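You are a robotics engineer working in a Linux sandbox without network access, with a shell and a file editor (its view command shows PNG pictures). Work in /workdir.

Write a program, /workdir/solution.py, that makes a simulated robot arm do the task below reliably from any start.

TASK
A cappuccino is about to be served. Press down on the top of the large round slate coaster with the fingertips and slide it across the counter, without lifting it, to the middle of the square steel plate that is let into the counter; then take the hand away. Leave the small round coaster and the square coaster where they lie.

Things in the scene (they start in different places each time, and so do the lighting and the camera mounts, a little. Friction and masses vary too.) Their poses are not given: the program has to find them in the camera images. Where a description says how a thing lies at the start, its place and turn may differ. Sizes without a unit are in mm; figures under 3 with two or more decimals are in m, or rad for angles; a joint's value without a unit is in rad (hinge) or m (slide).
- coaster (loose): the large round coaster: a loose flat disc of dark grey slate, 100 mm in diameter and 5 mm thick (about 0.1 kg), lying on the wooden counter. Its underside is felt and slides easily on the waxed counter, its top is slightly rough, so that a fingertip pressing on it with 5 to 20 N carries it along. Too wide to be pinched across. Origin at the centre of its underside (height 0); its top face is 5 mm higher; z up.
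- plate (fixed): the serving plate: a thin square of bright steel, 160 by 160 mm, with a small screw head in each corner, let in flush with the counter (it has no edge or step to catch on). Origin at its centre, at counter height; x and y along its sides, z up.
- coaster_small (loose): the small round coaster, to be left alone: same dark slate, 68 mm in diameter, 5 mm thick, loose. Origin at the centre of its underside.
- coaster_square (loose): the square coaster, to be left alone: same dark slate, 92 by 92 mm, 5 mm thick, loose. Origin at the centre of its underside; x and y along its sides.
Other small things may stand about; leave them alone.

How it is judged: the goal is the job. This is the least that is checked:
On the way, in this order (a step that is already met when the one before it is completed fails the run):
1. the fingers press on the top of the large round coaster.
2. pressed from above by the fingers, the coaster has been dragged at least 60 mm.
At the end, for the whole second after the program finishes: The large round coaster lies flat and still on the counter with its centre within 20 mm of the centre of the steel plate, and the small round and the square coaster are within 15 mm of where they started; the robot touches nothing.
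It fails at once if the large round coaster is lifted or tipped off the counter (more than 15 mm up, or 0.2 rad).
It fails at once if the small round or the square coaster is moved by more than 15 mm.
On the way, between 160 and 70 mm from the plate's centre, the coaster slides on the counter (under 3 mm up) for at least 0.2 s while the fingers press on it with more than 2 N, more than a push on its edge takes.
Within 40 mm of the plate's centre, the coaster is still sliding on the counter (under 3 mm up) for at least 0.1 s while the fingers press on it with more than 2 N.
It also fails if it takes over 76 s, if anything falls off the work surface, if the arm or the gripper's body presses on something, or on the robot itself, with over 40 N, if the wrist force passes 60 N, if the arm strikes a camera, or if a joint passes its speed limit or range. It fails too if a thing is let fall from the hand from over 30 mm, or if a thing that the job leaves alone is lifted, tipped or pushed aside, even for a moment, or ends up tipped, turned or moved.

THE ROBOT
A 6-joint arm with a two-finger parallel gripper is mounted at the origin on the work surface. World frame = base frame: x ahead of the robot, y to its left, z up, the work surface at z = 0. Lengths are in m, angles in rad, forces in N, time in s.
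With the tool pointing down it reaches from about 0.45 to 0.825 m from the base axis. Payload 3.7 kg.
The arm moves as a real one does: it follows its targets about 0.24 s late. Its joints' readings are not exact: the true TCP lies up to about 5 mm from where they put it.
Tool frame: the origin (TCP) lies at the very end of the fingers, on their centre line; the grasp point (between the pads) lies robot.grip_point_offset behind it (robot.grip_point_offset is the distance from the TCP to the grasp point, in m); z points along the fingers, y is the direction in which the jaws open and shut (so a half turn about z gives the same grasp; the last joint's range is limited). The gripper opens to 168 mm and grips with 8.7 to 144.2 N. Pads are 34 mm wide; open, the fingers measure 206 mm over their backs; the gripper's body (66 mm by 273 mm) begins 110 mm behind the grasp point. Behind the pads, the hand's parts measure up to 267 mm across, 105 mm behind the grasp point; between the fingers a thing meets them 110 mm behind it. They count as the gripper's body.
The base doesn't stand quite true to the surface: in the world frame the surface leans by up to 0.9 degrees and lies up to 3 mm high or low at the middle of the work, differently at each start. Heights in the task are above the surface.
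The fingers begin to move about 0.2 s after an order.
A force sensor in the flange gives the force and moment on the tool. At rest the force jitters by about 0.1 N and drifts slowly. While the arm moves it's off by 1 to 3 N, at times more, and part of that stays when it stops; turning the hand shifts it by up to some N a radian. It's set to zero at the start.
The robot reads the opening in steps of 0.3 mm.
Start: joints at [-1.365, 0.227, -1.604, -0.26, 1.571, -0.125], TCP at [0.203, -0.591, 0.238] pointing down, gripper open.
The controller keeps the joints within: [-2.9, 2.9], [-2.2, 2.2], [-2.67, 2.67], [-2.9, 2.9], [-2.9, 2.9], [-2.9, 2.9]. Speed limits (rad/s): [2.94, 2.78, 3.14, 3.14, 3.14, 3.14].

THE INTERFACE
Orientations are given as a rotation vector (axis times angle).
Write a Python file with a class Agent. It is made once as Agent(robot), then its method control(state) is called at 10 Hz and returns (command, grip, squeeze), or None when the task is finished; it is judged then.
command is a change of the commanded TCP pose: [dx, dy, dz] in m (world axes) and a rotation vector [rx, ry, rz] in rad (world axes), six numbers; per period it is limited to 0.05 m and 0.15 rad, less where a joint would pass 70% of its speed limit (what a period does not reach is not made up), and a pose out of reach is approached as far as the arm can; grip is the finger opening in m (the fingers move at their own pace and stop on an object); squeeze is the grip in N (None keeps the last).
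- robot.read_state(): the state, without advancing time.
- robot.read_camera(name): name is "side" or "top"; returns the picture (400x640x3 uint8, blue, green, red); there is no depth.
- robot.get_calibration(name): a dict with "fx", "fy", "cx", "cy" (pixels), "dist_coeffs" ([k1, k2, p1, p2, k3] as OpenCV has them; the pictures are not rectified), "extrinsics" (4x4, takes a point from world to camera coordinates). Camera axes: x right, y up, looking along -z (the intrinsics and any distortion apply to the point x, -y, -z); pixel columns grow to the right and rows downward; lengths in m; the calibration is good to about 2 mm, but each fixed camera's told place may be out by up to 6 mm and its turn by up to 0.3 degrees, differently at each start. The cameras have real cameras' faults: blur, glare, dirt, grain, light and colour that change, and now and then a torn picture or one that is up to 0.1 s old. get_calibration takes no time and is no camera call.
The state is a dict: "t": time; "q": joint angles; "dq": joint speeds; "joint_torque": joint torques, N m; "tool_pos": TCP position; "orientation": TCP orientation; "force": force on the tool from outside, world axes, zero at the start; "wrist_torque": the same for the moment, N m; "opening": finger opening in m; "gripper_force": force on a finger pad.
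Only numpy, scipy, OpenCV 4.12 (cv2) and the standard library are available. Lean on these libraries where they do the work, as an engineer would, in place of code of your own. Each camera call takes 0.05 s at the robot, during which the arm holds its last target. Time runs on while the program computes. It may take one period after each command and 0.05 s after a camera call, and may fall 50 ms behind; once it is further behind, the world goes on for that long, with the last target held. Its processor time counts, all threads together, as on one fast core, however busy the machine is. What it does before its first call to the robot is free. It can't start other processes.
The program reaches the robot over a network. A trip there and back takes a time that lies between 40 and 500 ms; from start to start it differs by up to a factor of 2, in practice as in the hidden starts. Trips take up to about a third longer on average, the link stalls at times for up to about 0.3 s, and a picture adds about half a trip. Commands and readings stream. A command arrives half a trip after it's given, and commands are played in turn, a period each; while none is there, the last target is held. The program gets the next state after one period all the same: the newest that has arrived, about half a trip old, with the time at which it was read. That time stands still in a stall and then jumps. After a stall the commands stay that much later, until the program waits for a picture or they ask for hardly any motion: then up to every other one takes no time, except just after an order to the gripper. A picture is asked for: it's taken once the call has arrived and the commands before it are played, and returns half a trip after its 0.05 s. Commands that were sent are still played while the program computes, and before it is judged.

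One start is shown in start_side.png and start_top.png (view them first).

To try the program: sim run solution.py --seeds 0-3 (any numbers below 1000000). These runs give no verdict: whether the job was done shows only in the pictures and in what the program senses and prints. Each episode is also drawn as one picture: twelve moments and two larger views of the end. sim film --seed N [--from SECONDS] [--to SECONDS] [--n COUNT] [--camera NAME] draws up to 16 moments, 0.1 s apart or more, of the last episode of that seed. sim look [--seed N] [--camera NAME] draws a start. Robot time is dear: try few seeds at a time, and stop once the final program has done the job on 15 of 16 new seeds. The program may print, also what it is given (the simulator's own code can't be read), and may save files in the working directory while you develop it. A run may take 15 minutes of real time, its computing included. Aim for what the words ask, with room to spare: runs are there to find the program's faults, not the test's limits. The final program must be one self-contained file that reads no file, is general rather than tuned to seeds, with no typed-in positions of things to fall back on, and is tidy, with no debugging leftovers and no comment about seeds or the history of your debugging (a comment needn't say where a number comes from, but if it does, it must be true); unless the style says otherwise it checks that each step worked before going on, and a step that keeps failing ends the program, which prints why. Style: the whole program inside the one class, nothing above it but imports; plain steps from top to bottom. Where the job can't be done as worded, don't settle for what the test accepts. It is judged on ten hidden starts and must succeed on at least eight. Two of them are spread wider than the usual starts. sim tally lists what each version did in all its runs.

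View /workdir/start_side.png

View /workdir/start_top.png

```bash
cd /workdir; ls -la; sim --help; sim run --help; sim look --help; sim film --help; nproc; python3 -c "import cv2,scipy;print(cv2.__version__,scipy.__version__)"
```

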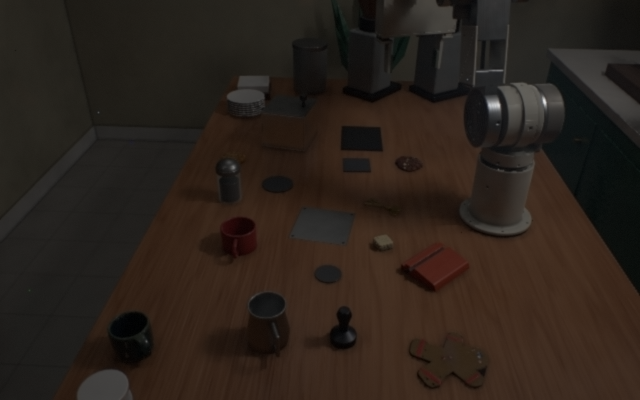

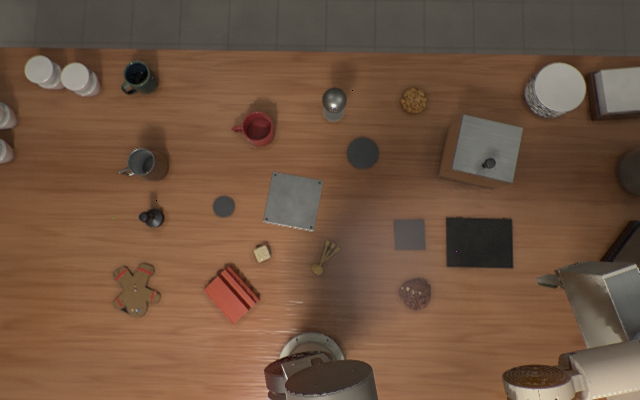

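```text
total 540
drwxr-xr-x  3 agent agent   4096 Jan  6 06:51 .
drwxr-xr-x 23 root  root    4096 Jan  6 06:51 ..
drwxr-xr-x  2 agent agent   4096 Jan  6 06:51 pics
-rw-r--r--  1 agent agent 234542 Jan  1  1970 start_side.png
-rw-r--r--  1 agent agent 302009 Jan  1  1970 start_top.png
usage: sim [-h] {run,look,film,tally} ...

positional arguments:
  {run,look,film,tally}

options:
  -h, --help            show this help message and exit
usage: sim run [-h] [--seeds SEEDS] [--film] program

positional arguments:
  program

options:
  -h, --help     show this help message and exit
  --seeds SEEDS
  --film
usage: sim look [-h] [--seed SEED] [--camera CAMERA]

options:
  -h, --help       show this help message and exit
  --seed SEED
  --camera CAMERA
usage: sim film [-h] [--seed SEED] [--from START] [--to STOP] [--n N]
                [--camera CAMERA]

options:
  -h, --help       show this help message and exit
  --seed SEED
  --from START
  --to STOP
  --n N
  --camera CAMERA
4
4.12.0 1.16.1
```

```bash
cd /workdir; for s in 1 2 3 4 5 6 7 8; do sim look --seed $s --camera top; done; sim look --seed 1; ls pics; sim tally
```

```text
picture: /workdir/pics/look_1.png
picture: /workdir/pics/look_2.png
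picture: /workdir/pics/look_3.png
picture: /workdir/pics/look_4.png
picture: /workdir/pics/look_5.png
picture: /workdir/pics/look_6.png
picture: /workdir/pics/look_7.png
picture: /workdir/pics/look_8.png
picture: /workdir/pics/look_9.png
look_1.png
look_2.png
look_3.png
look_4.png
look_5.png
look_6.png
look_7.png
look_8.png
look_9.png
no runs yet
```

```bash
cd /workdir; python3 -c "
import cv2,numpy as np
im=[cv2.imread(f'pics/look_{i}.png') for i in range(1,10)]
print([i.shape for i in im])
cv2.imwrite('m.png',np.vstack([np.hstack(im[i:i+2]) for i in range(0,8,2)]))"
cat > grab.py <<'E'
import numpy as np, cv2, pickle, time, os
class Agent:
    def __init__(s, robot):
        s.r=robot
    def control(s, st):
        r=s.r
        d={'st':st,'off':r.grip_point_offset}
        for n in ('top','side'):
            d['cal_'+n]=r.get_calibration(n)
            d[n]=[r.read_camera(n) for _ in range(3)]
        print(st, d['off'], d['cal_top'], d['cal_side'], r.read_state()['t'], [a for a in dir(r) if a[0]!='_'])
        os.makedirs('data',exist_ok=True)
        pickle.dump(d,open('data/g%d.pkl'%int(time.time()*1000),'wb'))
        return None
E
sim run grab.py --seeds 0; ls data
```

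View /workdir/m.png

```text
[(400, 640, 3), (400, 640, 3), (400, 640, 3), (400, 640, 3), (400, 640, 3), (400, 640, 3), (400, 640, 3), (400, 640, 3), (400, 640, 3)]
seed 0: ran (4.53 s)
  peaks (forces smoothed over 0.04 s; joint_speed as a share of its limit): {'wrist_N': 0.03, 'joint_speed': 0.0}
  printed:
    {'t': 0.0, 'q': array([-1.36510195,  0.22722545, -1.60494912, -0.25953194,  1.57080177,
           -0.1251105 ]), 'dq': array([ 0.00042059, -0.00028005, -0.00114204, -0.00063079, -0.00072483,
            0.00014708]), 'joint_torque': array([-1.40804385e-01, -4.45070177e+01,  3.36274420e+01, -8.78768098e+00,
           -1.47155446e-02,  4.57717921e-03]), 'tool_pos': array([ 0.20291578, -0.59064035,  0.23758956]), 'orientation': array([-2.55585965e+00,  1.82463473e+00,  2.12502201e-03]), 'force': array([0., 0., 0.]), 'wrist_torque': array([-3.20908995e-05, -4.51529208e-04,  2.73134714e-04]), 'gripper_force': 0.0, 'opening': 0.168112} 0.0115 {'fx': 384.85, 'fy': 384.85, 'cx': 319.5, 'cy': 199.5, 'dist_coeffs': array([-0.,  0.,  0.,  0.,  0.]), 'extrinsics': array([[-0.00734006, -0.99995306, -0.00632532, -0.03263954],
           [ 0.99383149, -0.00799482,  0.11061216, -0.51516324],
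           [-0.11065754, -0.00547441,  0.99384352, -1.12245618],
           [ 0.        ,  0.        ,  0.        ,  1.        ]])} {'fx': 534.63, 'fy': 534.63, 'cx': 319.5, 'cy': 199.5, 'dist_coeffs': array([0., 0., 0., 0., 0.]), 'extrinsics': array([[-0.9978    , -0.06398905,  0.01733692,  0.51040827],
           [ 0.04891799, -0.53412585,  0.84398851, -0.07273346],
           [-0.04474592,  0.84297982,  0.53608099, -1.5204849 ],
           [ 0.        ,  0.        ,  0.        ,  1.        ]])} 3.0667 ['IKError', 'get_calibration', 'grip_point_offset', 'read_camera', 'read_state']
1 run
g1799218395720.pkl
```

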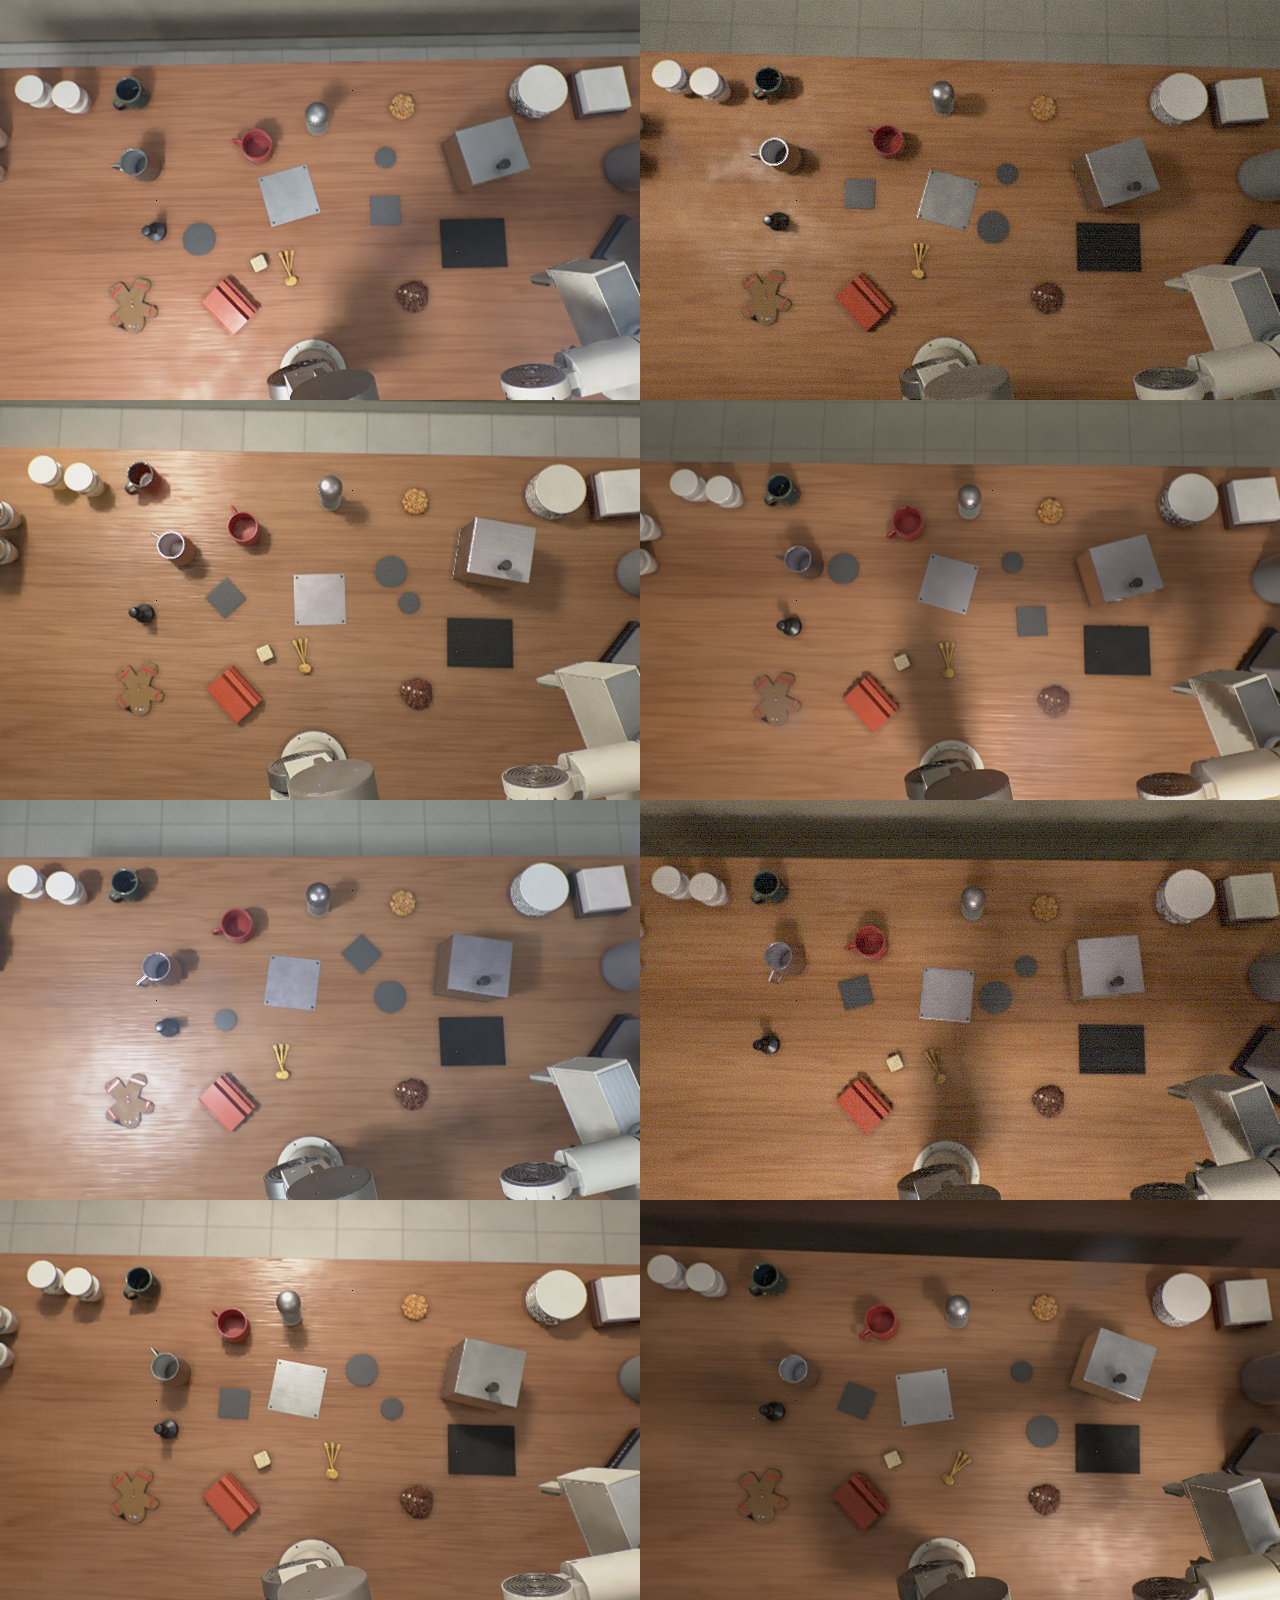

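```bash
cd /workdir; mkdir -p looks; for i in 1 2 3 4 5 6 7 8; do cp pics/look_$i.png looks/t$i.png; done
for s in $(seq 9 60); do f=$(sim look --seed $s --camera top | awk '{print $2}'); cp $f looks/t$s.png; done; ls looks | wc -l
python3 -c "
import cv2,numpy as np,pickle,glob
d=pickle.load(open(glob.glob('data/g*')[0],'rb'))
s=np.mean(d['side'],0); s=(255*(s/255)**0.6).astype('uint8')
cv2.imwrite('s.png',cv2.resize(s,None,fx=2.4,fy=2.4,interpolation=cv2.INTER_CUBIC))
im=[cv2.imread(f'looks/t{i}.png')[50:330,90:550] for i in range(9,33)]
cv2.imwrite('m.png',np.vstack([np.hstack(im[i:i+4]) for i in range(0,24,4)]))
for n in ('top','side'): print(np.linalg.inv(d['cal_'+n]['extrinsics'])[:3,3])
"
```

View /workdir/s.png

View /workdir/m.png

```text
60
[ 0.38753763 -0.04290143  1.17232267]
[0.44480785 1.2755498  0.86764034]
```

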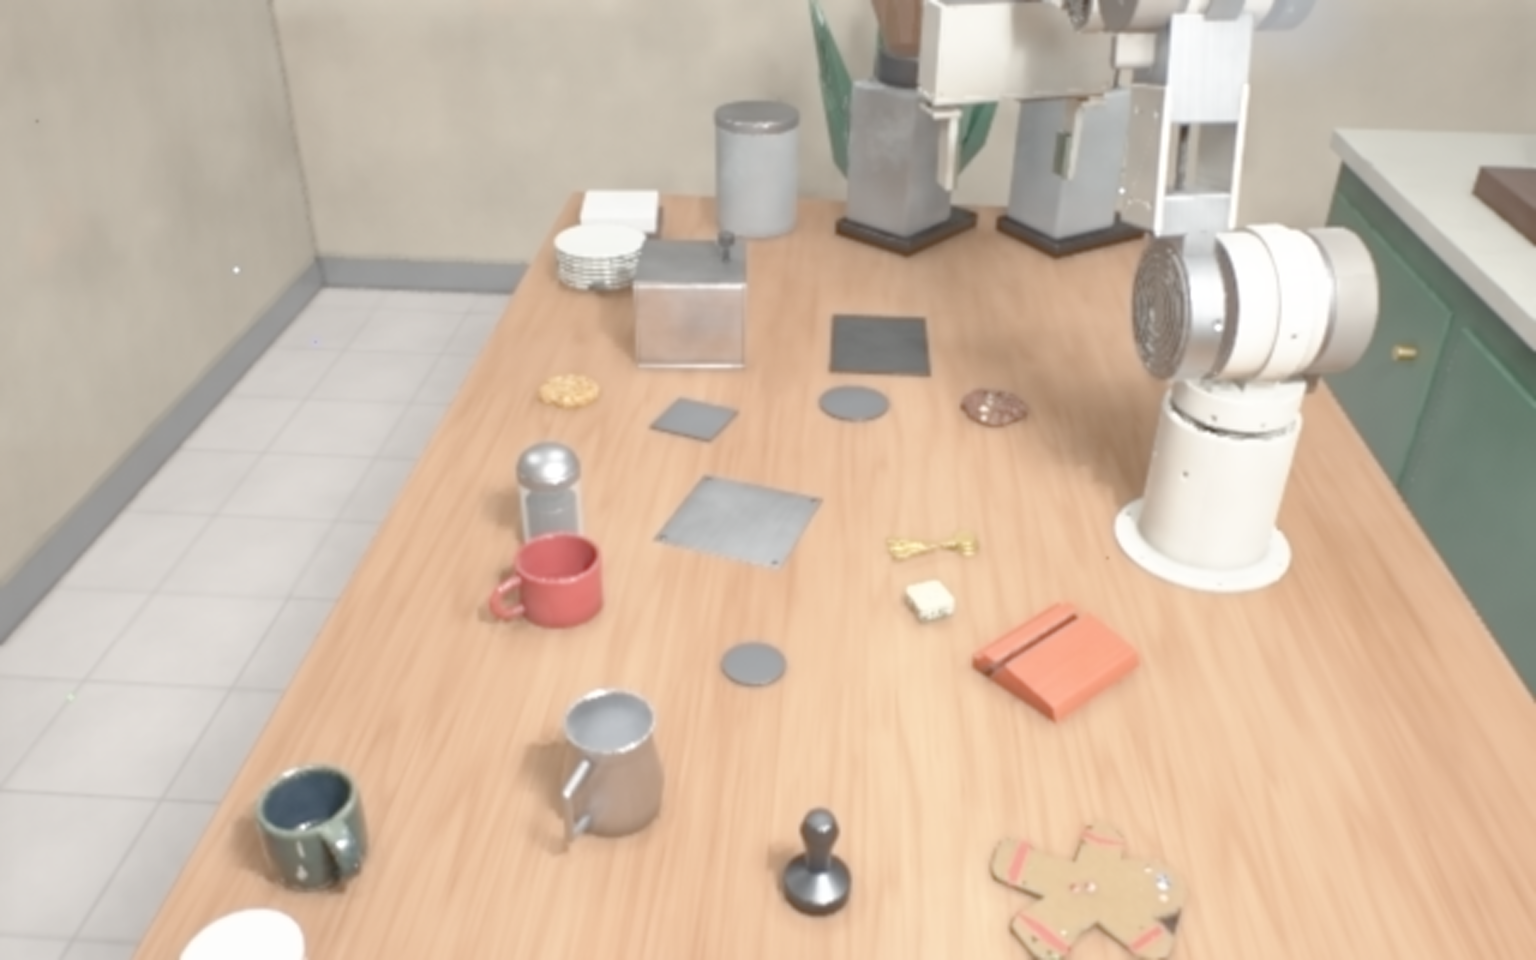

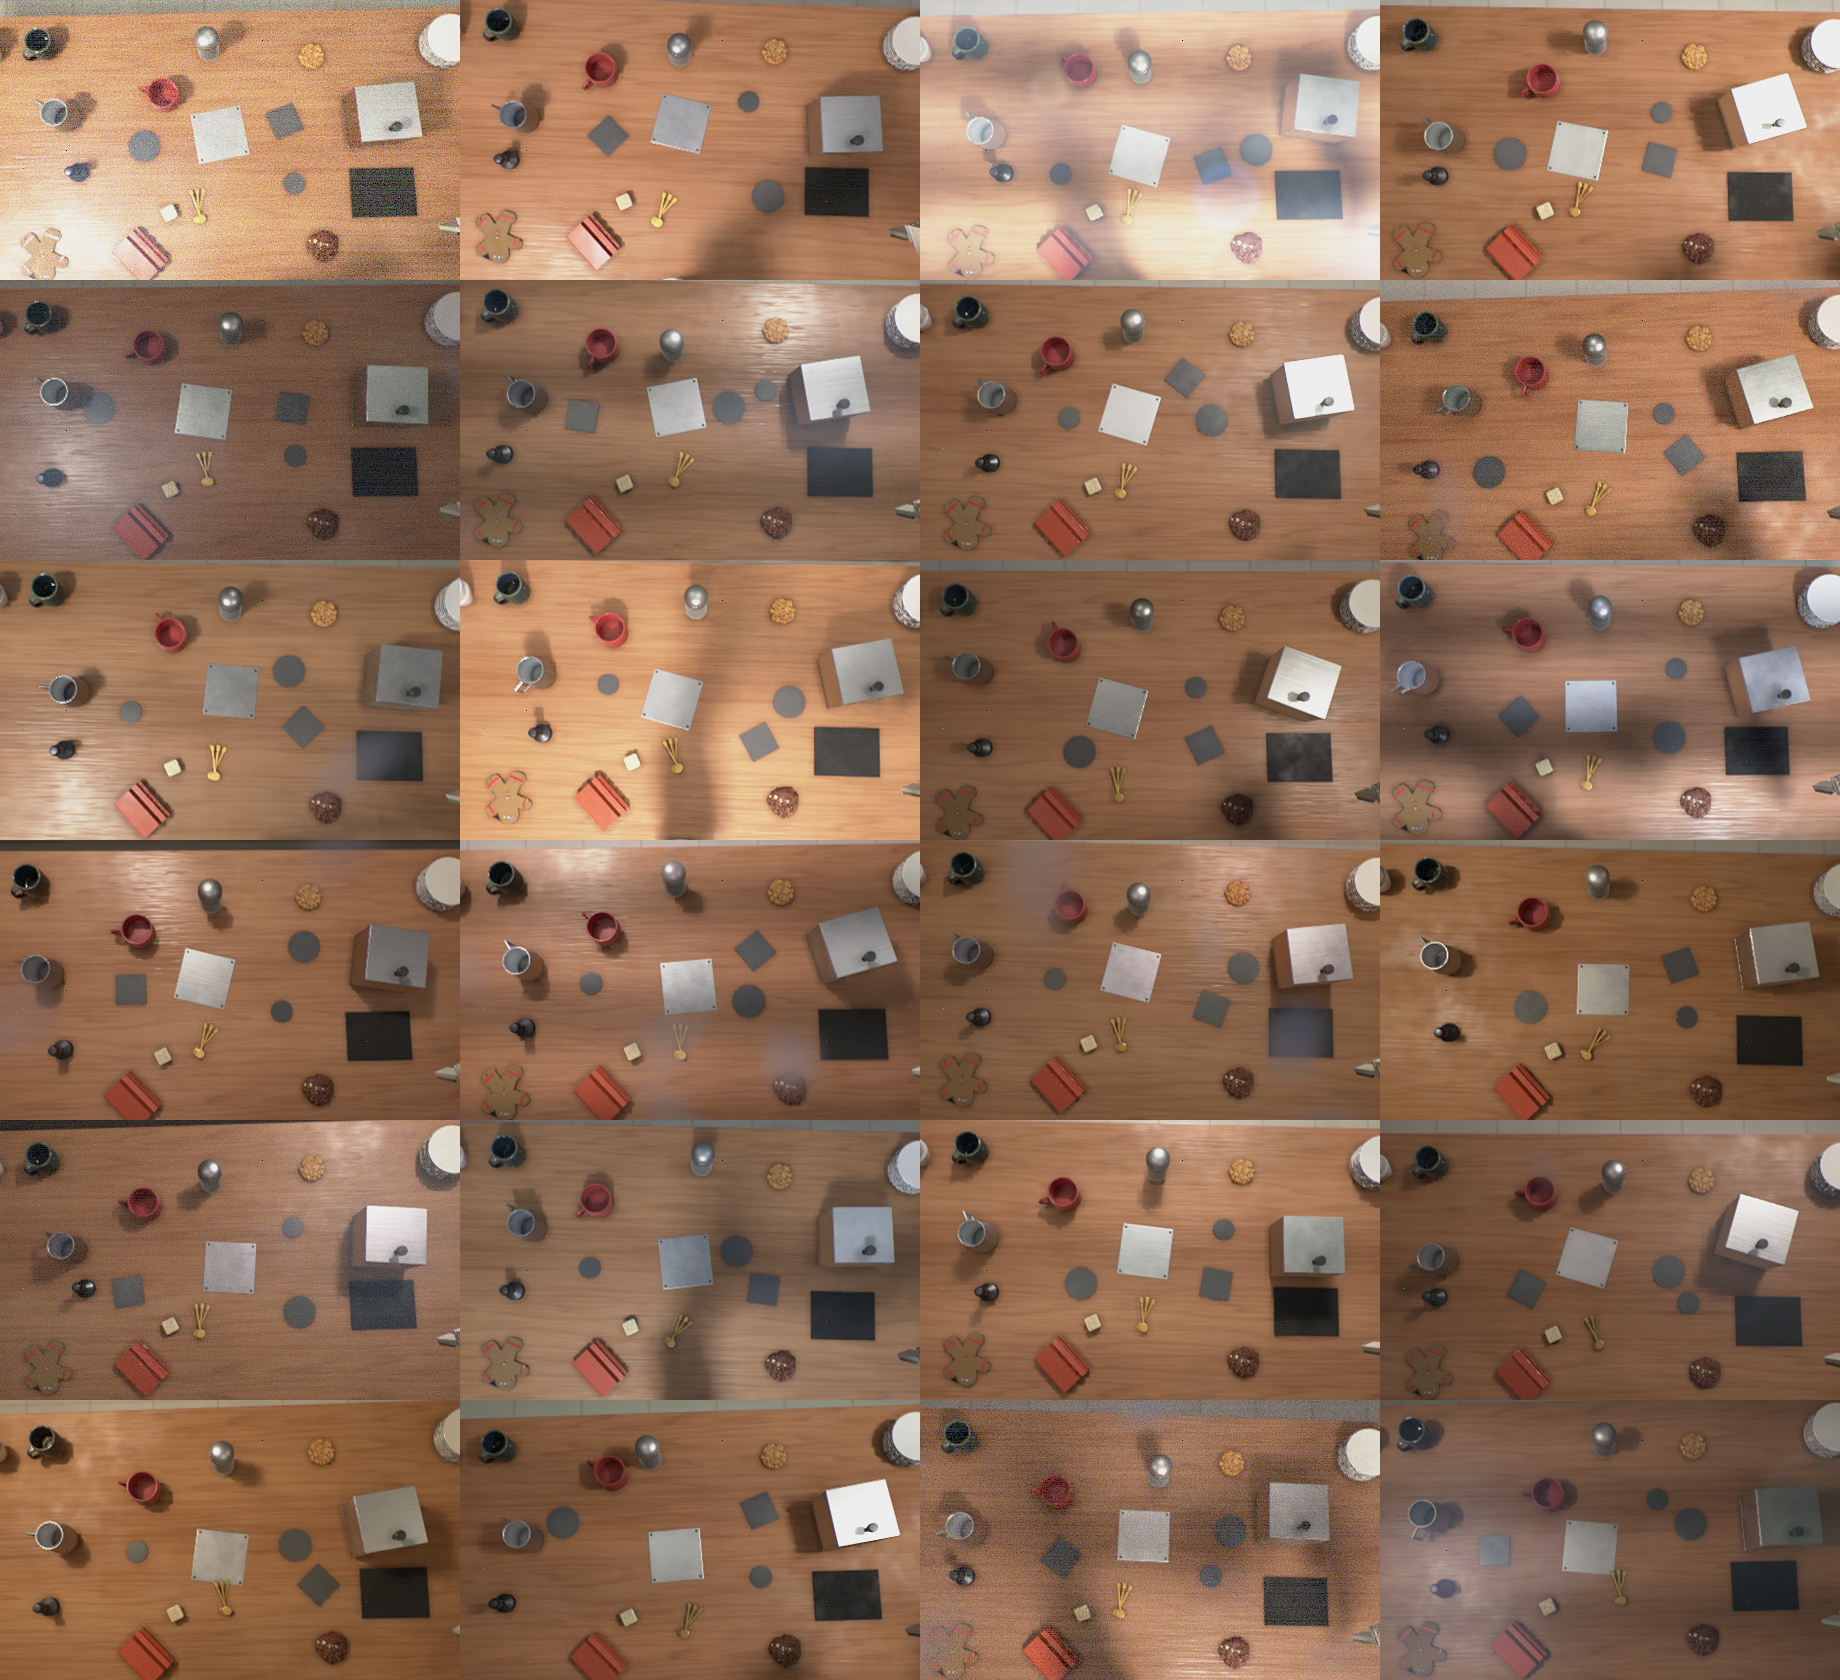

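```bash
cd /workdir; python3 -c "
import cv2,numpy as np,pickle,glob
d=pickle.load(open(glob.glob('data/g*')[0],'rb'))
def warp(n,h):
    c=d['cal_'+n];E=c['extrinsics']
    X,Y=np.meshgrid(np.arange(1.0,.2,-.002),np.arange(.7,-.7,-.002),indexing='ij')
    P=np.stack([X,Y,X*0+h],-1)@E[:3,:3].T+E[:3,3]
    u=c['cx']+c['fx']*P[...,0]/-P[...,2];v=c['cy']+c['fy']*P[...,1]/P[...,2]
    return cv2.remap(np.mean(d[n],0).astype('uint8'),u.astype('f4'),v.astype('f4'),1)
rows=[]
for h in (0,.1,.12,.14):
    a,b=warp('top',h),warp('side',h)
    rows.append(np.hstack([a,cv2.addWeighted(a,.5,b,.5,0),b]))
cv2.imwrite('m.png',np.vstack(rows))
"
python3 -c "
import cv2,numpy as np
im=[cv2.imread(f'/workdir/looks/t{i}.png')[50:330,90:550] for i in range(33,61)]
cv2.imwrite('/workdir/m2.png',np.vstack([np.hstack(im[i:i+4]) for i in range(0,28,4)]))"
```

View /workdir/m.png

View /workdir/m2.png

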